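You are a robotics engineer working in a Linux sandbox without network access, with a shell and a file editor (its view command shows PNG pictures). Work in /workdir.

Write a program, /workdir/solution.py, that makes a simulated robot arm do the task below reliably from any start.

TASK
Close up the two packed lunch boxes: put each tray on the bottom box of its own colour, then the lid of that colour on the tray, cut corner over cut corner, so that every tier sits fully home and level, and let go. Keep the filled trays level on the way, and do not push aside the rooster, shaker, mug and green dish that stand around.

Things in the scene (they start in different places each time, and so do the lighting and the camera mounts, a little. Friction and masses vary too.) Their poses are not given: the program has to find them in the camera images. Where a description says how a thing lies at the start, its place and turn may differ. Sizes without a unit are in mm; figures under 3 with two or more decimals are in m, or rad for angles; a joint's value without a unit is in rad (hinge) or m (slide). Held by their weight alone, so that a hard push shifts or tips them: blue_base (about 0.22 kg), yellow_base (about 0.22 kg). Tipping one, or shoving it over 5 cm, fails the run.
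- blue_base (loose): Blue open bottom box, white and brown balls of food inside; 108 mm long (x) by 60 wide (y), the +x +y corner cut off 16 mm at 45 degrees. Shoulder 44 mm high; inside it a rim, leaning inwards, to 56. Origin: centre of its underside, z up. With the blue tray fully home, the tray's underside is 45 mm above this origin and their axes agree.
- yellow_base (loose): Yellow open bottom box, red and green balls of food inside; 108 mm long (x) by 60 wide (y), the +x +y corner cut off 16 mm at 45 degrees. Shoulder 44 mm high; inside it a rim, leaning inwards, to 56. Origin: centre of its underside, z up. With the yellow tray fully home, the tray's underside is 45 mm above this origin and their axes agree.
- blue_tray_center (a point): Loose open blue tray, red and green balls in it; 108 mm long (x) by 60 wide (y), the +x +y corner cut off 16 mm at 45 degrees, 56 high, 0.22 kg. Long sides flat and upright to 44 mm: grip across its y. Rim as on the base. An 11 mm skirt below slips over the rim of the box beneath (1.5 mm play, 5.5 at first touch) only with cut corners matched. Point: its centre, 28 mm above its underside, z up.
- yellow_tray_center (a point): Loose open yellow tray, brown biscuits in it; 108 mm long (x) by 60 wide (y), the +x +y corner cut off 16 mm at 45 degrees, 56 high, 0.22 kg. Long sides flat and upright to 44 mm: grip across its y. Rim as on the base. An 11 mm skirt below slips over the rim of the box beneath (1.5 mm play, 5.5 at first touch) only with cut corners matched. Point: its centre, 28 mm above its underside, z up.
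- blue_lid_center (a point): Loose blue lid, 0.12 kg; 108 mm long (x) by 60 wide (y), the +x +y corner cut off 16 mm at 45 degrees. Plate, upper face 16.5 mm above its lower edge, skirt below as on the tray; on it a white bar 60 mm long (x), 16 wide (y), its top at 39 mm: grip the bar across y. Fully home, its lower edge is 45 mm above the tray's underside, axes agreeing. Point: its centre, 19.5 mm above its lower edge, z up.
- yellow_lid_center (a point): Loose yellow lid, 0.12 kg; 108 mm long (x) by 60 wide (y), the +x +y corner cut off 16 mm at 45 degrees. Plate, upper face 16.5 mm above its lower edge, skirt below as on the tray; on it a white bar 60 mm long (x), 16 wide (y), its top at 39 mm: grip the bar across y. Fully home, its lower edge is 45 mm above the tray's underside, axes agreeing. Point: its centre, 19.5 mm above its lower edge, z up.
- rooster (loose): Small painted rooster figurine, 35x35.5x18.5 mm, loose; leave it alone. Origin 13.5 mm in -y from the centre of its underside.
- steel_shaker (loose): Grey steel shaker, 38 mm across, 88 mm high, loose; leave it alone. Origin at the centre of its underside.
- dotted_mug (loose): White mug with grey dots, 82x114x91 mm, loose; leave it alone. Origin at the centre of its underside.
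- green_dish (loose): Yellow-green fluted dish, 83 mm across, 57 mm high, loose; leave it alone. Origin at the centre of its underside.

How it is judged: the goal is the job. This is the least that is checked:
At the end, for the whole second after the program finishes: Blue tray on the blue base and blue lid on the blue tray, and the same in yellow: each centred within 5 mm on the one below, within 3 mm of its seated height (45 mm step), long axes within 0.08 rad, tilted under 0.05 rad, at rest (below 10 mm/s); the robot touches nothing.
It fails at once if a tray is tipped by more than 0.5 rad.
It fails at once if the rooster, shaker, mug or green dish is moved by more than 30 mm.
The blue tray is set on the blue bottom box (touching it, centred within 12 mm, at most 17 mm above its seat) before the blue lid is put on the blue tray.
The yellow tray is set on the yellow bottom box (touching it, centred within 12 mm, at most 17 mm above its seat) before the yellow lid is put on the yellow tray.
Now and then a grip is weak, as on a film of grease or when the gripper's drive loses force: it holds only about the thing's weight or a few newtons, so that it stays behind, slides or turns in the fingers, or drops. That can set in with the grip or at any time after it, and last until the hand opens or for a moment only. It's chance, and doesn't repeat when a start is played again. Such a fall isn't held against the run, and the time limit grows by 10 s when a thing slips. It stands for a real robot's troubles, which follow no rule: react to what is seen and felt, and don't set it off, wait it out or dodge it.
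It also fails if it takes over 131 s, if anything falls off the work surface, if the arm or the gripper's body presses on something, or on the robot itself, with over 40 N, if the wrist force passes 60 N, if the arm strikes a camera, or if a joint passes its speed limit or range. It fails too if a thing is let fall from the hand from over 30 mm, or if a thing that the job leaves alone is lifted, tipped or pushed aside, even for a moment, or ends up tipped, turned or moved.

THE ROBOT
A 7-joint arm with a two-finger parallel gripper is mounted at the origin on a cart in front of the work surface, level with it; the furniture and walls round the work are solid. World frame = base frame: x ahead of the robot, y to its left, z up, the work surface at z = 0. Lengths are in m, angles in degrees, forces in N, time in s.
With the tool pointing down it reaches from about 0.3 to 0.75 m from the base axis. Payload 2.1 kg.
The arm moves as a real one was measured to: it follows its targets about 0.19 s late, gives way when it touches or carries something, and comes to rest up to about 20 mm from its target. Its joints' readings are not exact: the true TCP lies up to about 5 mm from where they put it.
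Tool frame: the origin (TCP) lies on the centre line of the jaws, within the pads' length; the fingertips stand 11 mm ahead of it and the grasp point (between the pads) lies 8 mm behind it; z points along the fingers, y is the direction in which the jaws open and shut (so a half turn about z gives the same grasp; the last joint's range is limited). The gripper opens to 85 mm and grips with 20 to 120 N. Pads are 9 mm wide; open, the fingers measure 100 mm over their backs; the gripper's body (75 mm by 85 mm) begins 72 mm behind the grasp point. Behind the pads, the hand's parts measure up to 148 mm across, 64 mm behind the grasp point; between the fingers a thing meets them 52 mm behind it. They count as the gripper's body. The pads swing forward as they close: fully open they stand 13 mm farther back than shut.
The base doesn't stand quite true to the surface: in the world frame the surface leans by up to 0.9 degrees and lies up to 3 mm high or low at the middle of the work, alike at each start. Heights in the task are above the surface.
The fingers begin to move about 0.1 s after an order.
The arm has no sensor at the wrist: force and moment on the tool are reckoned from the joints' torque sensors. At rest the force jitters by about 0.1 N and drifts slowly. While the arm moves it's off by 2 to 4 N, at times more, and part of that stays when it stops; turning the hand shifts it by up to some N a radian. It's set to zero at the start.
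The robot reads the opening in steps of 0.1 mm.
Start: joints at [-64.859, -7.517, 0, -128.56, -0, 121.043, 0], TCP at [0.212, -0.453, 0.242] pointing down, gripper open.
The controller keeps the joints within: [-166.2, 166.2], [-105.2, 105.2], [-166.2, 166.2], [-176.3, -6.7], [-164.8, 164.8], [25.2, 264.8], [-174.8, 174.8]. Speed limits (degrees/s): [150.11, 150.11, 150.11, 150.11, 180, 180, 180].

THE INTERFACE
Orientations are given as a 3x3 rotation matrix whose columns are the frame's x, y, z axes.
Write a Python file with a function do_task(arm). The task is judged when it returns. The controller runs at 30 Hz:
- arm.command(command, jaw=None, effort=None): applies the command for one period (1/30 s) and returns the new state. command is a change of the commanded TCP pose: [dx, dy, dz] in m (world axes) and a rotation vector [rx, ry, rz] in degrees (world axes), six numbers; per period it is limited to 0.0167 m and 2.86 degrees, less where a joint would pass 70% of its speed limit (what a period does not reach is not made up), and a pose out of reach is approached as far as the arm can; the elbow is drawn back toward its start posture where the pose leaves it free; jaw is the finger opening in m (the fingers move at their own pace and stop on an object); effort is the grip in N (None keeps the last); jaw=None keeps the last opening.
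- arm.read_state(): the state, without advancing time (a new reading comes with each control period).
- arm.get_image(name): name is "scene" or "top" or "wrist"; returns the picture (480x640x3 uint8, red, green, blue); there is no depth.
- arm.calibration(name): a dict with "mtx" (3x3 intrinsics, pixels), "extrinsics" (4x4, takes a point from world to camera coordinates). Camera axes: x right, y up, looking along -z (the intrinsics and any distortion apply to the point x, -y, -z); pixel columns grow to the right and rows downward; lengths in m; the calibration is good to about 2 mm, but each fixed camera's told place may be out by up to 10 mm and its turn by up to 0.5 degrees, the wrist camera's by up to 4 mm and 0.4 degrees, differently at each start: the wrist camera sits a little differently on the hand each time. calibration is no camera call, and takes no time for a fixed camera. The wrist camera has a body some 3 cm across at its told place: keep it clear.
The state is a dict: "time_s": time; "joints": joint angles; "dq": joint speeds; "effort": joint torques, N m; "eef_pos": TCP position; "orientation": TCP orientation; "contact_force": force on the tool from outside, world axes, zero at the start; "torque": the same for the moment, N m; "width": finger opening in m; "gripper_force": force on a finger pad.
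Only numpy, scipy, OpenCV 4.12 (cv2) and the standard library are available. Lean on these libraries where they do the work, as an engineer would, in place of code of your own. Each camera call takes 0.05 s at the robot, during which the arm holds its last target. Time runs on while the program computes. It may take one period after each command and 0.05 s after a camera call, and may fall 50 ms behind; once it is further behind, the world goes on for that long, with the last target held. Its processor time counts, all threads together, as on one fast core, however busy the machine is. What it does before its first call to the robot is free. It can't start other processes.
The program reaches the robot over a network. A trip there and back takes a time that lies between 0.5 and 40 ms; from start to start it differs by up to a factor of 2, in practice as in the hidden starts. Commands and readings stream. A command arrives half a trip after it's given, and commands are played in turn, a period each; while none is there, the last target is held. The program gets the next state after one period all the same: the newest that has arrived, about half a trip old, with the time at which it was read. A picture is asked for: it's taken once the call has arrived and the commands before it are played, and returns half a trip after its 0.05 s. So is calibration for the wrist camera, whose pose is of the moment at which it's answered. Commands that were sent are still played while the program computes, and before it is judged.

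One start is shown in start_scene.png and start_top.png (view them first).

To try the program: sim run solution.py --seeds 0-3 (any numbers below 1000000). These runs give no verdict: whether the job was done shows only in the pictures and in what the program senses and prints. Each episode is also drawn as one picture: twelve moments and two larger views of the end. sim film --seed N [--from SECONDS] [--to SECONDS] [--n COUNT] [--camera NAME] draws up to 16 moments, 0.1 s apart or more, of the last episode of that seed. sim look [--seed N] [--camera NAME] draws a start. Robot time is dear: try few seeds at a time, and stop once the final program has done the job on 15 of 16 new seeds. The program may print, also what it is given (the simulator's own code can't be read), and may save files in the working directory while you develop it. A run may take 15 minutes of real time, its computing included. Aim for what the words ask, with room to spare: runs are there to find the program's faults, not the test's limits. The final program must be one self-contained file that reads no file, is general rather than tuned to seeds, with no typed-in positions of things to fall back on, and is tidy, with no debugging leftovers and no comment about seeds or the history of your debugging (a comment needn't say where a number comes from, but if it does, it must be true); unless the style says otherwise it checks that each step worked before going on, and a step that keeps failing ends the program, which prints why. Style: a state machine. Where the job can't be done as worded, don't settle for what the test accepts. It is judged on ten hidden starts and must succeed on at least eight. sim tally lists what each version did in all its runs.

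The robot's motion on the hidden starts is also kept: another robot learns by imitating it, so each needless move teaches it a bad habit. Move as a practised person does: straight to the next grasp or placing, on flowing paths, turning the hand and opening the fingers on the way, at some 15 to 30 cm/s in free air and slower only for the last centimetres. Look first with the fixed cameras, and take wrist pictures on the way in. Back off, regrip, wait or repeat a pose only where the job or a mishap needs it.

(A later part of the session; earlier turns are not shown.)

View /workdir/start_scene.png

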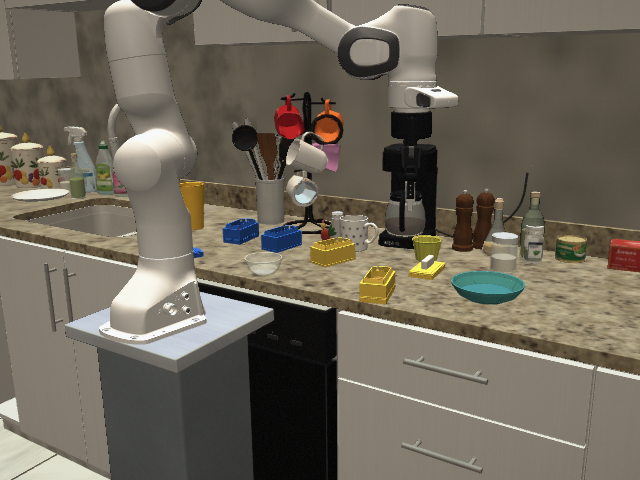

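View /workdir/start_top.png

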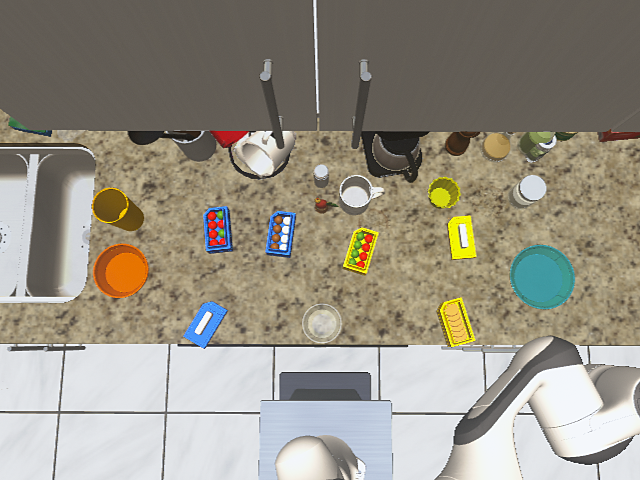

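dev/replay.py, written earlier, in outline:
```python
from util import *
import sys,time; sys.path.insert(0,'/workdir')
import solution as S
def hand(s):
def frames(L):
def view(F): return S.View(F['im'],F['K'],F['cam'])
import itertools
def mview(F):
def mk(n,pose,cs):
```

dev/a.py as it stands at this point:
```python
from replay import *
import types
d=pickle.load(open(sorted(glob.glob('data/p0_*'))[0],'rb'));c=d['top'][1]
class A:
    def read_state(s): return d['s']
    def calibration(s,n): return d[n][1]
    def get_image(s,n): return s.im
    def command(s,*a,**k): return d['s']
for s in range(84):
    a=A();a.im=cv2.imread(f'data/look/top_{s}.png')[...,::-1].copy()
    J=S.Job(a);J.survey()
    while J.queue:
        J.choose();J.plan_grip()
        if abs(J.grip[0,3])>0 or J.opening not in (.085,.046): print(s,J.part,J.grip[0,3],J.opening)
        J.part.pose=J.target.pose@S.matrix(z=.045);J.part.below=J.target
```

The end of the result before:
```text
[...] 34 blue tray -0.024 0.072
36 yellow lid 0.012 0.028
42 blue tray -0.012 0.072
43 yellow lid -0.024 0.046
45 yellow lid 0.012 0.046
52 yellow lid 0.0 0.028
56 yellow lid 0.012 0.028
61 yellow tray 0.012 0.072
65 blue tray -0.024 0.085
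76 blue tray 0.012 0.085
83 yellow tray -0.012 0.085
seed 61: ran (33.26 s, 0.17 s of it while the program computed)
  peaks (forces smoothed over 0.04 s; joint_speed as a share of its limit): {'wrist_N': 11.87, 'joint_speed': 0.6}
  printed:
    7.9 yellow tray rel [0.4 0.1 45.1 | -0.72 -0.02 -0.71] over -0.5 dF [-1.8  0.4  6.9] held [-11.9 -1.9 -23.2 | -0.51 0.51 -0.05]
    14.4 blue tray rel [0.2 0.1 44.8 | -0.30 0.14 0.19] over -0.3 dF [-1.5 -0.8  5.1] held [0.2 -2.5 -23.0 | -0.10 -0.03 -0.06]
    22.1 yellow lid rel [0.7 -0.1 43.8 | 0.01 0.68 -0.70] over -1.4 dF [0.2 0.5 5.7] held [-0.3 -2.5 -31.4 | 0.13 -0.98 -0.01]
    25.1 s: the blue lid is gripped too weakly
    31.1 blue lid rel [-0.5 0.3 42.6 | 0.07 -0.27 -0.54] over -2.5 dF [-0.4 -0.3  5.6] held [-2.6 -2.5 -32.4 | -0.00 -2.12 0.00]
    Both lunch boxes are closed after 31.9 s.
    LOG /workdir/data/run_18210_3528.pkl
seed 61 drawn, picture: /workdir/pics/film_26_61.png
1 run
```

```bash
cd /workdir; cat > dev/crowd.py <<'E'
from replay import *
d=pickle.load(open(sorted(glob.glob('data/p0_*'))[0],'rb'));c=d['top'][1]
class A:
    def read_state(s): return d['s']
    def calibration(s,n): return d[n][1]
    def get_image(s,n): return s.im
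    def command(s,*a,**k): return d['s']
ims=[]
for s in range(84):
    a=A();a.im=cv2.imread(f'data/look/top_{s}.png')[...,::-1].copy()
    J=S.Job(a);J.survey();v=J.top_view()
    while J.queue:
        J.choose();J.plan_grip()
        if abs(J.grip[0,3])>0 or J.opening not in (.085,.046):
            u=v.project(J.part.pose[:3,3]).astype(int)-50;o=cv2.resize(a.im[u[1]:u[1]+100,u[0]:u[0]+100],None,fx=3.6,fy=3.6,interpolation=cv2.INTER_CUBIC)
            for q in (v.project(J.clutter*[1,1,0]+[0,0,.044])-u)*3.6: cv2.circle(o,tuple(q.astype(int)),2,(255,0,255),-1)
            cv2.putText(o,'%d %s %.3f %.3f'%(s,J.part,J.grip[0,3],J.opening),(3,15),0,.55,(255,255,255),2);ims.append(o)
        J.part.pose=J.target.pose@S.matrix(z=.045);J.part.below=J.target
print(len(ims));tile(ims,5,'a.png')
E
python3 dev/crowd.py
```

View /workdir/pics/a.png

```text
18
```

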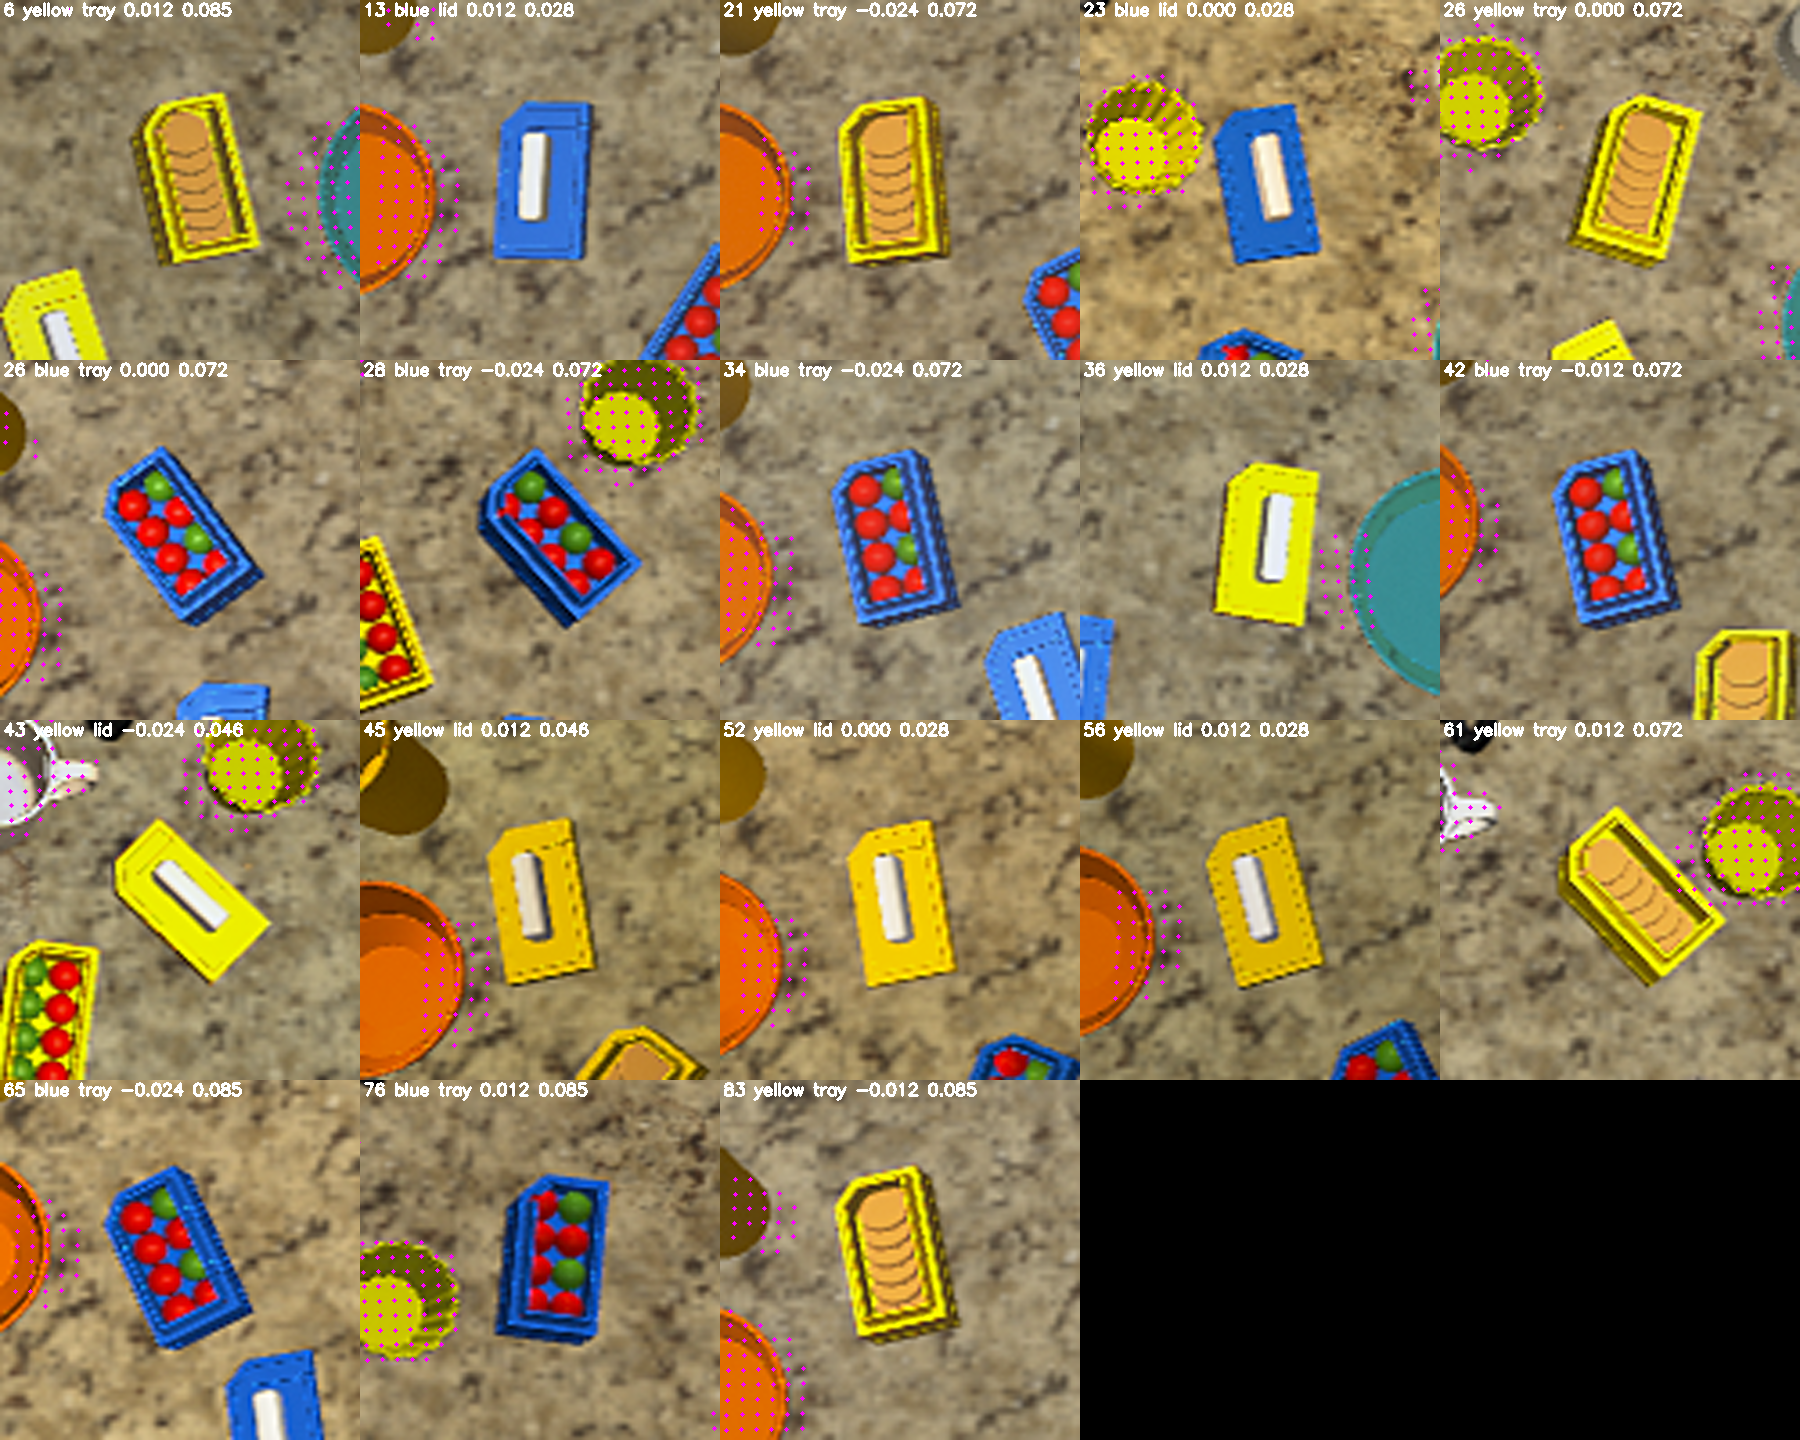

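```bash
cd /workdir && cat solution.py
```

```bash
cd /workdir && cat dev/crowd.py dev/ttop2.py dev/mk.py dev/k.py dev/inject.py; sim tally
```

```text
"""Close two lunch boxes: tray on base and lid on tray, in blue and in yellow.

The top camera finds the six parts and the clutter. On the way in to each grasp and each
placing the wrist camera fits the parts' edges, so the carried part is steered onto the one
below by what one camera sees of both. The hand follows a sum of smooth, overlapping strokes,
and a PI loop takes out the arm's friction. `Job` is the state machine.

Poses are 4x4 matrices with z up; a pose vector is x, y, z, yaw, pitch, roll. The hand frame is
the tool frame turned half round its x axis, so a hand that points down has no pitch or roll.
Units: m, rad, s, N, kg.
"""
import copy
import itertools
from dataclasses import dataclass
from typing import Optional

import cv2
import numpy as np
from scipy.linalg import block_diag
from scipy.optimize import least_squares
from scipy.spatial.distance import cdist
from scipy.spatial.transform import Rotation

# Parts and scene
HALF_LENGTH, HALF_WIDTH, CUT = 0.054, 0.030, 0.016
SHOULDER, RIM_TOP, RIM_INSET = 0.044, 0.056, 0.0085
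PLATE_TOP, BAR_TOP, BAR_WIDTH = 0.0165, 0.039, 0.016
STEP = 0.045                # from one tier's underside to the next one's
COLOURS = ("blue", "yellow")
CLUTTER_HEIGHT = 0.092      # the mug is the tallest thing that stands among the parts
WORK_CENTRE, WORK_HALF_SIZE = np.array([0.47, 0.0]), np.array([0.23, 0.47])     # the area that is searched
CEILING = 0.2               # TCP height up to which the wrist passes under the wall cupboards

# Robot
PERIOD = 1 / 30
MAX_SHIFT, MAX_TURN = 0.0165, np.radians(2.8)       # per period
FINGERTIP, FULLY_OPEN = 0.011, 0.085
FINGER, KNUCKLE = (0.008, 0.005), (0.032, 0.018)    # how far each reaches out from its pad, and along x
KNUCKLE_HEIGHT = 0.05                               # over the TCP
GRIP_FORCE, WEAK_GRIP = 50.0, 36.0                  # as ordered, and the pad force of a failing grip
FLIP = np.diag([1.0, -1.0, -1.0, 1.0])

# The arm answers a command after a dead time, then as a mass on a damped spring. Its terms are
# given over its stiffness: along its reach, across it and upwards, then for turns about the
# vertical, the crosswise axis and the reach.
DELAY = 0.118
DAMPING = np.diag([0.18, 0.11, 0.135, 0.145, 0.18, 0.15])
DAMPING[0, 2], DAMPING[2, 0], DAMPING[3, 1], DAMPING[4, 0] = -0.04, -0.02, -0.044, 0.125
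INERTIA = np.diag([0.0075, 0.0094, 0.015, 0.003, 0.003, 0.003])
INERTIA[2, 0], INERTIA[4, 0], INERTIA[4, 2] = -0.003, -0.006, -0.014
FRICTION = np.array([0, 0, 0.002, 0, 0, 0])
SAG = 0.016                 # per kg carried
GAIN_P, GAIN_I = 0.35, 3.0

# Vision
SHUTTER = 0.05
PICTURE_SIZE = (640, 480)
SAMPLE_STEP = 0.003         # between the points at which an edge is looked for
ALL_TURNS = np.radians(np.arange(-90, 90, 7.5))

# Motion and checks
SPEED, TURN_RATE = 0.27, np.radians(72)             # at the peak of a stroke
CLEARANCE = 0.018
NEAR = 0.03                 # distance to go within which the hand has slowed down
GATE = RIM_TOP - STEP + 0.009                       # height over the seat at which the slow part begins
SEAT_FORCE, JAM_FORCE, BUMP_FORCE = 5.0, 11.0, 15.0
ASKEW = 0.04                # tilt from which a part counts as not standing level
MAX_MISHAPS = 6             # per part
TIME_LIMIT = 125.0


# ------------------------------------------------------------------ geometry

def matrix(x=0.0, y=0.0, z=0.0, yaw=0.0, pitch=0.0, roll=0.0):
    pose = np.eye(4)
    pose[:3, :3] = Rotation.from_euler("ZYX", [yaw, pitch, roll]).as_matrix()
    pose[:3, 3] = x, y, z
    return pose


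def vector(pose):
    return np.r_[pose[:3, 3], Rotation.from_matrix(pose[:3, :3]).as_euler("ZYX")]


def levelled(pose):
    return matrix(*vector(pose)[:4])


def tilt(pose):
    return np.arccos(np.clip(pose[2, 2], -1, 1))


def wrap(angle):
    return (angle + np.pi) % (2 * np.pi) - np.pi


def turn_2d(angle):
    return np.array([[np.cos(angle), -np.sin(angle)], [np.sin(angle), np.cos(angle)]])


def apply(pose, points):
    return points @ pose[:3, :3].T + pose[:3, 3]


def patch(half_x, half_y, z, step):
    """A level rectangle of points about the origin."""
    xs, ys = (np.linspace(-half, half, round(2 * half / step) + 1) for half in (half_x, half_y))
    return np.stack(np.meshgrid(xs, ys, [z]), axis=-1).reshape(-1, 3)


def outline(z, inset=0.0):
    """The five corners of a part's cross-section, anticlockwise."""
    a, b, c = HALF_LENGTH - inset, HALF_WIDTH - inset, CUT - (2 - np.sqrt(2)) * inset
    return np.array([[-a, -b, z], [a, -b, z], [a, b - c, z], [a - c, b, z], [-a, b, z]])


@dataclass(eq=False)
class Part:
    colour: str
    kind: str                           # "base", "tray" or "lid"
    pose: np.ndarray                    # of the centre of its underside
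    below: Optional["Part"] = None      # what it is seated on
    seen_close: bool = False            # whether the pose comes from the wrist camera
    mishaps: int = 0

    def __str__(self):
        return f"{self.colour} {self.kind}"

    @property
    def height(self):
        return BAR_TOP if self.kind == "lid" else RIM_TOP

    @property
    def mass(self):
        return 0.12 if self.kind == "lid" else 0.22

    @property
    def grip_width(self):
        return BAR_WIDTH if self.kind == "lid" else 2 * HALF_WIDTH

    @property
    def grip_height(self):
        """The TCP's height over the underside in a good grip."""
        return FINGERTIP + (PLATE_TOP + 0.005 if self.kind == "lid" else 0.011)

    def stack(self):
        """This part and the tiers under it."""
        return [self] + (self.below.stack() if self.below else [])

    def corners(self):
        """Corners of the coloured body, with the tiers under it. The first five bound its top face."""
        foot = outline(-STEP * (len(self.stack()) - 1))
        if self.kind == "lid":
            return np.vstack([outline(PLATE_TOP), foot])
        return np.vstack([outline(SHOULDER), foot, outline(RIM_TOP, RIM_INSET)])

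    def top_points(self):
        """World points that cover the part, at the height of its top."""
        return apply(self.pose, patch(HALF_LENGTH, HALF_WIDTH, self.height, 0.006))


# -------------------------------------------------------------------- vision

def tint(rgb, colour):
    """How much of `colour` white-balanced pixels hold: as an amount, and as a score from 0 to 1."""
    r, g, b = rgb[..., 0], rgb[..., 1], rgb[..., 2]
    if colour == "blue":
        level, excess = b, b - np.maximum(r, g)
        least = 0.22 + 0.2 * np.clip(r - 0.6, 0, 1)     # white looks bluish beside the counter
    else:
        level = np.minimum(r, g)
        excess, least = level - b, 0.14
    return excess, np.clip((excess / (level + 0.08) - least) / 0.15, 0, 1)


class View:
    """A picture with its camera. Colours are read relative to the counter's."""

    def __init__(self, image, mtx, camera_pose):
        self.image = image
        self.eye = camera_pose[:3, 3]
        self.projection = mtx @ (FLIP @ np.linalg.inv(camera_pose))[:3]
        self.clear = np.full(image.shape[:2], 255, np.uint8)
        pixels = self.project(patch(*WORK_HALF_SIZE * [0.6, 1], 0.0, 0.009) + [*WORK_CENTRE, 0])[None]
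        counter = self.read(image, pixels)[self.read(self.clear, pixels) == 255]
        counter = counter if len(counter) > 50 else image[::16, ::16].reshape(-1, 3)
        counter = counter[counter.max(axis=1) > 30].astype(np.float32)
        level = counter.mean(axis=1, keepdims=True)
        self.balance = 1 / (np.median(counter / level, axis=0) * np.median(level))

    @staticmethod
    def read(image, pixels):
        return cv2.remap(image, pixels.astype(np.float32), None, cv2.INTER_LINEAR)

    def project(self, points):
        h = points @ self.projection[:, :3].T + self.projection[:, 3]
        return h[..., :2] / np.maximum(h[..., 2:], 0.02)

    def hull(self, points):
        return cv2.convexHull(self.project(points).astype(np.int32))

    def sample(self, pixels):
        """Balanced colours at a 2-D array of pixels, and whether each is in clear view."""
        return self.read(self.image, pixels) * self.balance, self.read(self.clear, pixels) == 255

    def hide(self, points, margin=1):
        """Ignore what lies behind the convex hull of these points."""
        hull = self.hull(points)
        cv2.fillConvexPoly(self.clear, hull, 0)
        cv2.polylines(self.clear, [hull], True, 0, 2 * margin)

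    def blind_to(self, parts):
        """The same view without these parts' silhouettes, lest they be taken for another's."""
        view = copy.copy(self)
        hulls = [self.hull(apply(part.pose, part.corners())) for part in parts]
        view.clear = cv2.polylines(self.clear.copy(), hulls, True, 0, 7)
        return view

    def onto_plane(self, points, z):
        """Where the lines of sight through points meet a level plane."""
        rays = points - self.eye
        return (self.eye + rays * ((z - self.eye[2]) / rays[:, 2:]))[:, :2]

    def plan(self, corner, shape, cell, z):
        """The picture laid on a level plane: columns along x and rows along y from `corner`."""
        to_world = np.array([[cell, 0, corner[0]], [0, cell, corner[1]], [0, 0, z], [0, 0, 1]])
        rgb, clear = (cv2.warpPerspective(layer, self.projection @ to_world, tuple(map(int, shape)),
                                          flags=cv2.INTER_LINEAR | cv2.WARP_INVERSE_MAP)
                      for layer in (self.image, self.clear))
        return rgb * self.balance, clear == 255


def search(view, part, pose, reach, turns=(0.0,), count=1, cell=0.002):
    """Poses at which the part's silhouette best matches its colour, best first.

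    They differ from `pose` by a level shift of at most `reach` and by one of `turns`.
    """
    centre, z = pose[:2, 3], pose[2, 3] + part.height / 2
    poses = [matrix(*centre, yaw=turn) @ matrix(*-centre) @ pose for turn in turns]
    shapes = [(view.onto_plane(apply(p, part.corners()), z) - centre) / cell for p in poses]
    band = round(0.005 / cell)
    radius = int(np.abs(shapes).max()) + band + 1
    half = (np.ones(2) * reach / cell).astype(int)
    rgb, clear = view.plan(centre - (half + radius) * cell, 2 * (half + radius) + 1, cell, z)
    evidence = ((2 * tint(rgb, part.colour)[1] - 1) * clear).astype(np.float32)
    brush = cv2.getStructuringElement(cv2.MORPH_ELLIPSE, (2 * band + 1,) * 2)
    scores = []
    for shape in shapes:
        body = np.zeros((2 * radius + 1,) * 2, np.float32)
        cv2.fillConvexPoly(body, cv2.convexHull(np.rint(shape + radius).astype(np.int32)), 1)
        template = 2 * body - cv2.erode(body, brush) - cv2.dilate(body, brush)
        scores.append(cv2.matchTemplate(evidence, template / np.abs(template).sum(), cv2.TM_CCORR))
    best, which = np.max(scores, axis=0), np.argmax(scores, axis=0)
    found = []
    for _ in range(count):
        _, score, _, (i, j) = cv2.minMaxLoc(best)
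        if score < 0.12:
            break
        found.append(matrix(*(np.array([i, j]) - half) * cell) @ poses[which[j, i]])
        cv2.circle(best, (i, j), int(0.045 / cell), -1, -1)
    return found


@dataclass
class Fit:
    pose: np.ndarray
    support: float      # share of the silhouette in view that lies on an edge of the part's colour
    length: float       # how much of the silhouette does so

    @property
    def good(self):
        return self.support > 0.7 and self.length > 0.04

    def merit(self):
        return self.length * self.support ** 2


def edge_samples(view, part, pose, blur):
    """Points on the part's silhouette and on the creases round its top face.

    Returns them in the part's frame, with their outward normals in the picture and a crease flag.
    """
    corners = part.corners()
    pixels = view.project(apply(pose, corners))
    hull = cv2.convexHull(pixels.astype(np.float32), returnPoints=False).ravel()
    edges = [(a, b, False) for a, b in zip(hull, np.roll(hull, -1))]
    contour = pixels[hull].astype(np.float32)
    eye = apply(np.linalg.inv(pose), view.eye)
    for a, b in zip(range(5), (1, 2, 3, 4, 0)):
        faces_camera = np.cross(corners[b] - corners[a], [0, 0, 1]) @ (eye - corners[a]) > 0
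        if faces_camera and cv2.pointPolygonTest(contour, tuple((pixels[a] + pixels[b]) / 2), True) > 5:
            edges.append((a, b, True))
    points, normals, creases = [np.empty((0, 3))], [np.empty((0, 2))], [np.empty(0, bool)]
    for a, b, crease in edges:
        side = pixels[b] - pixels[a]
        span, margin = np.linalg.norm(side), 2 * blur - 2       # corners are blurred, so keep off them
        count = int(min(np.linalg.norm(corners[b] - corners[a]) / SAMPLE_STEP, span - 2 * margin))
        if count > 0:
            normal = np.array([side[1], -side[0]]) / span
            normal *= np.sign(normal @ (pixels[a] - pixels[:5].mean(axis=0)))
            shares = np.linspace(margin, span - margin, count)[:, None] / span
            points.append(corners[a] + shares * (corners[b] - corners[a]))
            normals.append(np.tile(normal, (count, 1)))
            creases.append(np.full(count, crease))
    return np.vstack(points), np.vstack(normals), np.concatenate(creases)


def find_edges(view, colour, pixels, normals, creases, reach, blur):
    """Look along each normal for the edge: a drop of colour, or of brightness at a crease.

    Returns its offset in pixels, whether one was found, and whether one could show there at all:
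    it cannot where the view is blocked or the same colour lies behind.
    """
    steps = np.arange(-reach - blur, reach + blur + 1)
    rgb, clear = view.sample(pixels[:, None] + steps[:, None] * normals[:, None])
    score, brightness = tint(rgb, colour)[1], rgb.sum(axis=2)
    inner, outer = np.s_[:, :-2 * blur], np.s_[:, 2 * blur:]
    shade = (brightness[inner] - brightness[outer]) / (brightness[inner] + 0.1)
    shade = np.minimum(1, 2.5 * shade) * score[inner] * score[outer]
    drop = np.where(creases[:, None], shade, score[inner] - score[outer])
    drop = drop * (clear[inner] & clear[outer])
    nearness = 1 - 0.3 * np.abs(steps[blur:-blur]) / reach
    peak = np.argmax(cv2.blur(drop, (2 * blur - 1, 1)) * nearness, axis=1)
    rows = np.arange(len(pixels))
    light = rgb[rows[:, None], peak[:, None] + np.arange(2 * blur + 1)] ** 2.2      # blur mixes linear light
    signal = np.where(creases[:, None], light.sum(axis=2), tint(light, colour)[0])
    inside = np.clip((signal - signal[:, -1:]) / np.maximum(signal[:, :1] - signal[:, -1:], 1e-4), 0, 1)
    sides = [reach, reach + 2 * blur]
    visible = clear[:, sides].all(axis=1) & (score[:, sides].min(axis=1) < 0.5)
    return steps[peak] + inside.sum(axis=1) - 0.5, drop[rows, peak] > 0.5, visible


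def doubt(level, up, lean_deg, turn_deg):
    """How far a pose may be out: along the part's axes, then about them."""
    return np.r_[level, level, up, np.radians([lean_deg, lean_deg, turn_deg])]


def refine(view, part, pose, spread, reaches=(10, 5, 4), blur=3):
    """Fit the part's edges to the picture, starting from `pose`, which may be out by `spread`."""
< truncated lines 340-751 >
... openings = min(FULLY_OPEN, part.grip_width + 0.03), part.grip_width + 0.012
        along, self.opening = min(itertools.product((0, -0.012, 0.012, -0.024), openings), key=crowding)
        self.grip = middle @ matrix(along, -self.jaw_centre)

    def way_back_is_free(self):
        """Whether the held part can stop and return to where it stood without passing over another."""
        way = np.linspace(self.hand.path(self.hand.time + 0.25)[:2], self.part.pose[:2, 3], 10)
        others = [p.pose[:2, 3] for p in self.parts.values() if p is not self.part]
        return cdist(way, others).min() > 2 * HALF_WIDTH + 0.015

    def grasp_pose(self, height=0.0):
        """The hand's pose for gripping the part, or this much short of it."""
        pose = self.part.pose
        return (pose if tilt(pose) > ASKEW else levelled(pose)) @ matrix(z=height) @ self.grip

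    def seat_pose(self, height=0.0):
        """The hand's pose that holds the part level at this height over its seat."""
        return levelled(self.target.pose) @ matrix(z=STEP + height) @ np.linalg.inv(self.held)

    def over_seat(self):
        return self.hand.at[2] - self.seat_pose()[2, 3]

    # Seeing

    def top_view(self):
        calibration = self.arm.calibration("top")
        return View(self.arm.get_image("top"), calibration["mtx"], np.linalg.inv(calibration["extrinsics"]))

    def lookalikes(self, part):
        """The other standing parts of the same colour."""
        return [p for p in self.parts.values()
                if p.colour == part.colour and p not in part.stack() and p is not self.part]

    def counter_height(self, position):
        """From a plane through the heights measured so far, drawn towards z = 0 where they say little."""
        levels = np.reshape(self.levels, (-1, 3))
        terms = np.c_[np.ones(len(levels)), levels[:, :2] - WORK_CENTRE]
        plane = np.linalg.solve(terms.T @ terms + np.diag([0.14, 0.02, 0.02]), terms.T @ levels[:, 2])
        return plane @ np.r_[1, position - WORK_CENTRE]

    def track(self, view, part):
        """Update a standing part's pose from a wrist picture. Returns the fit."""
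        view = view.blind_to(self.lookalikes(part))
        if not part.seen_close:
            part.pose[2, 3] = self.counter_height(part.pose[:2, 3])
        up, lean = 0.0005 if part.below else 0.004, 3 if tilt(part.pose) > ASKEW else 0.4
        fit = Fit(part.pose, 0.0, 0.0)
        if part.seen_close:
            fit = refine(view, part, part.pose, doubt(0.004, up, lean, 0.4 if part.below else 1))
        if not fit.good:
            turns = np.radians(np.arange(-24, 25, 6)) if self.knocked else [0.0]
            starts = search(view, part, part.pose, 0.035, turns) or [part.pose]
            fit = refine(view, part, starts[0], doubt(0.01, up, lean, 4 if self.knocked else 1.5))
        if not fit.good:
            return fit
        if self.hand.to_go > NEAR:          # motion blur spoils the depth
            fit.pose[2, 3] = part.pose[2, 3]
        if not self.aligned:
            shift, self.aligned = matrix(*fit.pose[:2, 3] - part.pose[:2, 3]), True
            self.clutter = apply(shift, self.clutter)
            for other in self.parts.values():
                other.pose = shift @ other.pose
        # A seated tray was measured from much closer when it was let go: keep that unless it has moved.
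        if not part.below or self.knocked or sideways(vector(np.linalg.inv(part.pose) @ fit.pose)) > 0.006:
            part.pose, part.seen_close = fit.pose, True
        return fit

    def track_held(self, view, hand_pose):
        """Update the part's pose in the hand from a wrist picture, and mask it there. False if unclear."""
        part, own = self.part, view.blind_to(self.lookalikes(self.part))
        x, y, z, yaw, pitch, _ = vector(self.held)
        expected = hand_pose @ matrix(x, y, z, np.pi * round(yaw / np.pi), pitch)       # the pads square it up
        spread = np.r_[0.003, 0.003, 0.003, np.radians([0.2, 1, 0.3])]
        fit = refine(own, part, expected, spread, (4, 3) if self.held_seen else (16, 6, 3))
        for drop, turn in itertools.product((0, 0.015), (0, -0.2, 0.2)):       # it may have slid or swung
            if fit.support > 0.88 and fit.length > 0.08:
                break
            self.hand.tick()
            start = expected @ matrix(z=-drop, pitch=turn)
            fit = max(fit, refine(own, part, start, spread * [4, 1, 4, 1, 10, 1], (24, 8, 3)), key=Fit.merit)
        if fit.good:
            self.held, self.held_seen = np.linalg.inv(hand_pose) @ fit.pose, True
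            self.jaw_centre = self.held[1, 3]
        view.hide(apply(hand_pose @ self.held, part.corners()), margin=3)
        return fit.good

    def is_home(self, view, pose):
        """Whether the picture shows the part seated and level on its target. It is sought near `pose`."""
        part = self.part
        part.below = self.target
        fit = refine(view, part, pose, doubt(0.005, 0.005, 2, 2))
        off = vector(np.linalg.inv(levelled(self.target.pose)) @ fit.pose) - STEP * UP
        # Only a skirt that is over the rim lies this low, even if the stack has been nudged meanwhile.
        home = fit.good and sideways(off) < 0.025 and -0.012 < off[2] < 0.006 and tilt(fit.pose) < 0.05
        if home:
            part.pose = fit.pose
        else:
            part.below = None
        return home

    # States

    def survey(self):
        """Find everything with the top camera and settle the order of the four moves."""
        for _ in range(3):
            view = self.top_view()
            self.parts = find_parts(view)
            if len(self.parts) == 6:
                break
        else:
            raise GiveUp("the top camera shows only these parts: " + ", ".join(map(str, self.parts.values())))
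        self.clutter = find_clutter(view, self.parts.values())
        orders = ([self.parts[colour, "lid" if colour in colours[:i] else "tray"] for i, colour in enumerate(colours)]
                  for colours in sorted(set(itertools.permutations(2 * COLOURS))))
        self.queue = min(orders, key=self.route_length)
        self.hand.tick()
        return self.choose

    def choose(self):
        if not self.queue:
            return self.finish
        self.part, self.knocked = self.queue.pop(0), False
        self.target = self.parts[self.part.colour, "base" if self.part.kind == "tray" else "tray"]
        return self.reach

    def reach(self):
        """Bring the open fingers to just over the part, correcting from two pictures on the way in."""
        hand, part = self.hand, self.part
        self.plan_grip()
        gate = self.clear_of_part() - self.grasp_pose()[2, 3]
        self.travel_empty(self.grasp_pose(gate), self.grasp_pose(gate + 0.012)[2, 3])
        self.follow(lambda: hand.at[2] > self.leave or hand.to_go < 0.02)
        hand.jaw, seen = self.opening, False
        for cue in (lambda: hand.to_go < 0.06 or hand.to_go < 0.2 and hand.frames(part), lambda: hand.to_go < 0.025):
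            self.follow(cue)
            if self.track(hand.look()[0], part).good:
                seen = True
                hand.steer(self.grasp_pose(gate))
        if not seen:
            raise Mishap(self.relocate, "is not where it was seen")
        room = (self.opening - part.grip_width) / 2
        if not self.follow(lambda: hand.lined_up(0.45 * room) and hand.at[2] < hand.goal[2] + 0.05, 3.0):
            raise Mishap(self.relocate, "could not be reached")
        return self.enter

    def enter(self):
        """Lower the fingers round the part."""
        hand = self.hand
        hand.steer(self.grasp_pose(), 0.8)
        if not self.follow(lambda: abs(hand.at[2] - hand.goal[2]) < 0.006 and hand.to_go < 0.007, 2.5):
            raise Mishap(self.relocate, "could not be reached")
        return self.grasp

    def grasp(self):
        hand, part = self.hand, self.part
        hand.jaw, end = 0.0, hand.time + 0.6
        while hand.squeeze < WEAK_GRIP and hand.time < end:
            hand.tick()
        if abs(hand.width - part.grip_width) > 0.005:
            hand.jaw = self.opening
            raise Mishap(self.relocate, f"was missed: the fingers stand {1000 * hand.width:.0f} mm apart")
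        self.held, self.held_seen = np.linalg.inv(hand.pose) @ part.pose, False
        self.held[1, 3] = self.jaw_centre
        if not part.mishaps:
            self.levels.append(part.pose[:3, 3])
        hand.load, self.leave = part.mass, hand.at[2] + 0.02
        return self.carry

    def carry(self):
        """Take the part to just over its seat, watching both it and the seat on the way."""
        hand, part = self.hand, self.part
        risen = self.travel_laden(self.seat_pose(GATE), self.seat_pose(GATE + 0.028)[2, 3])
        hang, width, looked = -self.held[2, 3], hand.width, -np.inf
        marks = [np.inf, 0.15, 0.012]       # distances to go at which a picture is due
        seat_seen = False

        def due():
            return hand.time > risen - 0.35 and hand.to_go < marks[0]

        def failing():
            return hand.squeeze < WEAK_GRIP or abs(hand.width - width) > 0.003

        while marks:
            if not self.follow(lambda: due() or failing() and hand.time > looked + 0.15):
                raise Mishap(self.set_down, "could not be brought over its seat")
            if failing() and part.mishaps < 3 and self.way_back_is_free():
                raise Mishap(self.set_down, "is gripped too weakly")
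            was_due = due()
            view, pose = hand.look()
            in_hand = self.track_held(view, pose)
            width, looked = hand.width, hand.time
            slide = -self.held[2, 3] - hang
            if slide > 0.008:
                state = self.set_down if self.way_back_is_free() else self.carry
                raise Mishap(state, f"slid {1000 * slide:.0f} mm in the fingers")
            if was_due:
                marks = [mark for mark in marks[1:] if mark < hand.to_go or mark == marks[-1]]
            if hand.to_go < 0.15:
                fit = self.track(view, self.target)
                seat_seen |= fit.good and (fit.length > 0.2 or hand.to_go < NEAR)
            hand.steer(self.seat_pose(GATE))
        if not in_hand:
            raise Mishap(self.set_down, "lies unclear in the hand")
        if not seat_seen:
            raise Mishap(self.lift_off, "has no seat in view")
        return self.seat

    def seat(self):
        """Lower the skirt over the rim until the part is borne."""
        hand = self.hand
        self.follow(lambda: hand.lined_up(0.0035) and self.over_seat() < GATE + 0.02, 1.5)
        self.press(self.seat_pose())
        if self.over_seat() > 0.007:        # it has jammed, or it is home but has slid in the fingers
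            self.track_held(*hand.look())
        if self.over_seat() > 0.007:
            raise Mishap(self.lift_off, f"stuck {1000 * self.over_seat():.0f} mm over its seat")
        return self.release

    def release(self):
        """Let go, and see that the part sits home and level."""
        hand, part, shut = self.hand, self.part, self.hand.width
        self.let_go(self.opening)
        self.leave = self.clear_of_part()
        self.follow(lambda: hand.width > shut + 0.003, 1.0)
        if not self.is_home(hand.look()[0], part.pose):
            raise Mishap(self.regrip, "is not home")
        if part.kind == "tray":
            self.levels.append(part.pose[:3, 3] - [0, 0, STEP])
        return self.choose

    def finish(self):
        hand = self.hand
        hand.stroke(max(0.0, self.leave + 0.015 - hand.goal[2]) * UP)
        self.follow(lambda: hand.time_left <= 0)
        print(f"Both lunch boxes are closed after {hand.time:.1f} s.")

    def lift_off(self):
        """Raise the part clear of what it met, for another try at the seat."""
        self.leave, self.knocked = self.hand.goal[2] + 0.02, True
        return self.carry

    def set_down(self):
        """Put the part back where it was picked up."""
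        hand = self.hand
        self.track_held(*hand.look())
        spot = self.part.pose @ np.linalg.inv(self.held)
        if np.linalg.norm(spot[:3, 3] - hand.goal[:3]) > 0.06:
            self.leave = 0.0
            self.travel_laden(matrix(z=0.025) @ spot, spot[2, 3] + 0.04)
            self.follow(lambda: hand.time_left < 0.3)
        self.press(spot)
        self.let_go(self.opening)
        return self.regrip

    def regrip(self):
        """Take a new grip on a part that stands between the open fingers."""
        hand, part = self.hand, self.part
        self.follow(lambda: hand.width > self.opening - 0.004, 1.0)
        fit = refine(hand.look()[0].blind_to(self.lookalikes(part)), part, part.pose, doubt(0.01, 0.01, 6, 4), (20, 8, 4))
        if not fit.good:
            raise Mishap(self.relocate, "does not show between the fingers")
        part.pose = fit.pose
        return self.enter

    def relocate(self):
        """Look for the part round where it was last known: first from here, then from right above."""
        hand, part = self.hand, self.part
        near = np.r_[part.pose[:2, 3], self.counter_height(part.pose[:2, 3])]
        self.knocked = True
        hand.steer(matrix(*hand.goal[:2], np.clip(hand.at[2] + 0.025, 0.09, CEILING), hand.goal[3]))
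        self.follow(lambda: hand.time_left < 0.3)       # the fingers may rest on the part: clear it first
        hand.jaw = FULLY_OPEN
        for from_above in (False, True):
            if from_above:
                self.go_to_lookout(near[:2])
            self.follow(lambda: hand.time_left < 0.2 and hand.width > FULLY_OPEN - 0.004)
            view, _ = hand.look()
            if self.is_home(view, levelled(self.target.pose) @ matrix(z=STEP)):
                self.leave = self.clear_of_part()
                return self.choose
            fit = find_fallen(view.blind_to(self.lookalikes(part)), part, near)
            hand.tick()
            if fit is not None and tilt(fit.pose) < 0.6 and (from_above or fit.merit() > 0.16):
                part.pose, part.seen_close, self.resurveyed, self.leave = fit.pose, True, False, 0.0
                return self.reach
        return self.resurvey

    def resurvey(self):
        """Move out of the top camera's way and look for the part with that."""
        hand, part = self.hand, self.part
        if not self.resurveyed:
            self.resurveyed = True
            self.travel_empty(self.aside, 0.0)
            self.follow(lambda: hand.time_left <= 0)
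            found = find_parts(self.top_view()).get((part.colour, part.kind))
            hand.tick()
            if found is not None:
                part.pose = found.pose
                self.go_to_lookout(part.pose[:2, 3])
                return self.relocate
        raise GiveUp(f"the {part} is nowhere to be seen the right way up")


def do_task(arm):
    Job(arm).run()
```

```text
from replay import *
d=pickle.load(open(sorted(glob.glob('data/p0_*'))[0],'rb'));c=d['top'][1]
class A:
    def read_state(s): return d['s']
    def calibration(s,n): return d[n][1]
    def get_image(s,n): return s.im
    def command(s,*a,**k): return d['s']
ims=[]
for s in range(84):
    a=A();a.im=cv2.imread(f'data/look/top_{s}.png')[...,::-1].copy()
    J=S.Job(a);J.survey();v=J.top_view()
    while J.queue:
        J.choose();J.plan_grip()
        if abs(J.grip[0,3])>0 or J.opening not in (.085,.046):
            u=v.project(J.part.pose[:3,3]).astype(int)-50;o=cv2.resize(a.im[u[1]:u[1]+100,u[0]:u[0]+100],None,fx=3.6,fy=3.6,interpolation=cv2.INTER_CUBIC)
            for q in (v.project(J.clutter*[1,1,0]+[0,0,.044])-u)*3.6: cv2.circle(o,tuple(q.astype(int)),2,(255,0,255),-1)
            cv2.putText(o,'%d %s %.3f %.3f'%(s,J.part,J.grip[0,3],J.opening),(3,15),0,.55,(255,255,255),2);ims.append(o)
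        J.part.pose=J.target.pose@S.matrix(z=.045);J.part.below=J.target
print(len(ims));tile(ims,5,'a.png')
from replay import *
d=pickle.load(open(sorted(glob.glob('data/p0_*'))[0],'rb'));c=d['top'][1]
ims=[];gaps=[];xs=[]
for s in range(84):
    im=cv2.imread(f'data/look/top_{s}.png')[...,::-1].copy()
    v=S.View(im,c['mtx'],np.linalg.inv(c['extrinsics']));P=S.find_parts(v)
    yaw=[round(np.degrees(S.vector(p.pose)[3])) for p in P.values()]
    cl=S.find_clutter(v,P.values())
    if len(P)!=6 or max(map(abs,yaw))>50: print('BAD',s,list(P),yaw);ims.append(im)
    xs+=[p.pose[:2,3] for p in P.values()]
    g=9;cg=9
    for p in P.values():
        if p.kind=='base': continue
        for q in P.values():
            if q.kind=='base' and (q.colour!=p.colour):
                l=S.apply(np.linalg.inv(p.pose),q.top_points());m=abs(l[:,0])<.04
                if m.any(): g=min(g,abs(l[m,1]).min())
        l=S.apply(np.linalg.inv(p.pose),cl);m=abs(l[:,0])<.02
        if m.any(): cg=min(cg,abs(l[m,1]).min())
    gaps.append((round(g,3),round(cg,3),s))
print(sorted(gaps)[:8]);print(sorted(gaps,key=lambda g:g[1])[:8]);print(np.min(xs,0),np.max(xs,0))
if ims: tile(ims,2,'a.png')
# builds dev/run.py = solution + logging
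import sys
s=open('/workdir/solution.py').read().replace('def do_task(arm)','def _do_task(arm)')
s+=open('/workdir/dev/logarm.py').read()+open('/workdir/dev/hooks.py').read()
for f in sys.argv[1:]: s+=open(f).read()
open('/workdir/dev/run.py','w').write(s)

KINDS=['drop','droplate','weak2','stay','dropseat']

# development only: force a fault on each part's first carry
import random
_rng=random.Random(os.getpid()*7+int(time.time()))
_F=dict(cond=None,done=set(),w=None,until=-1,weak=False,jaw=None)
_KINDS=KINDS[:];_rng.shuffle(_KINDS)
_cmd=LogArm.command;_rs=LogArm.read_state
def _mask(s):
    if _F['jaw']!=0: _F['weak']=False;_F['until']=-1;return s
    if s['time_s']<_F['until']+.2 and s['width']>_F['w']-.001: s=dict(s,width=_F['w'],gripper_force=min(s['gripper_force'],15.) if _F['felt'] else 50.)
    if _F['weak']: s=dict(s,gripper_force=min(s['gripper_force'],27.))
    return s
def _c(self,c,jaw=None,effort=None):
    J=_J[0];t=J.hand.time if J else 0;_F['jaw']=jaw
    if J and J.held is not None and str(J.part) not in _F['done']:
        _F['done'].add(str(J.part));k=_KINDS.pop();h=J.hand;t0=t
        _F['kind']=k
        _F['cond'],_F['hold'],_F['felt']={
          'weak0':(lambda:h.time>t0+.15,0,True),'weak1':(lambda:h.time>t0+.7,0,True),'weak2':(lambda:h.to_go<.1 and h.time>t0+.6,0,True),
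          'stay':(lambda:h.time>t0+.05,.7,True),'stayblind':(lambda:h.time>t0+.05,.7,False),
          'drop':(lambda:h.time>t0+.45,.22,False),'slide':(lambda:h.to_go<.2 and h.time>t0+.8,.06,False),'slidelate':(lambda:h.to_go<.03 and h.time>t0+.8,.06,False),
          'droplate':(lambda:h.to_go<.022 and h.time>t0+.8,.2,False),'dropseat':(lambda:h.to_go<.006 and J.over_seat()<.045 and h.time>t0+.8,.3,False)}[k]
    if _F['cond'] is not None and J.held is not None and _F['cond']():
        _F['cond']=None;_F['w']=J.hand.width;_F['until']=t+_F['hold'] if _F['hold'] else -1;_F['weak']=not _F['hold']
        print('%.1f INJECT'%t,_F['kind'],J.part,np.round(J.hand.at[:3]*1000),'to_go %.0f'%(J.hand.to_go*1000))
    if t<_F['until'] and jaw==0: jaw=_F['w']+.004
    return _mask(_cmd(self,c,jaw,effort))
LogArm.command=_c
LogArm.read_state=lambda self:_mask(_rs(self))
version 1, dev/probe0.py: 2 runs, on seeds 0-1; peak wrist force 0 N, highest fall 0 mm, largest shift of a thing to be left alone 0 mm
version 2, dev/probe1.py: 1 runs, on seeds 1; peak wrist force 2 N, highest fall 0 mm, largest shift of a thing to be left alone 0 mm
version 3, dev/run.py: 1 runs, on seeds 1; peak wrist force 49 N, highest fall 0 mm, largest shift of a thing to be left alone 0 mm
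version 4, dev/run.py: 1 runs, on seeds 1; peak wrist force 12 N, highest fall 0 mm, largest shift of a thing to be left alone 0 mm
version 5, dev/run.py: 1 runs, on seeds 1; peak wrist force 12 N, highest fall 3 mm, largest shift of a thing to be left alone 0 mm
version 6, dev/run.py: 2 runs, on seeds 2-3; peak wrist force 14 N, highest fall 0 mm, largest shift of a thing to be left alone 0 mm
version 7, dev/run.py: 6 runs, on seeds 4-9; peak wrist force 20 N, highest fall 0 mm, largest shift of a thing to be left alone 0 mm
version 8, dev/run.py: 2 runs, on seeds 10-11; peak wrist force 11 N, highest fall 0 mm, largest shift of a thing to be left alone 0 mm
version 9, dev/run.py: 3 runs, on seeds 12-14; peak wrist force 14 N, highest fall 82 mm, largest shift of a thing to be left alone 0 mm
version 10, dev/run.py: 3 runs, on seeds 15-17; peak wrist force 17 N, highest fall 26 mm, largest shift of a thing to be left alone 0 mm
version 11, dev/run.py: 3 runs, on seeds 18-20; peak wrist force 26 N, highest fall 45 mm, largest shift of a thing to be left alone 0 mm
version 12, dev/run.py: 1 runs, on seeds 61; peak wrist force 12 N, highest fall 0 mm, largest shift of a thing to be left alone 0 mm
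The program as it stands hasn't run.
```

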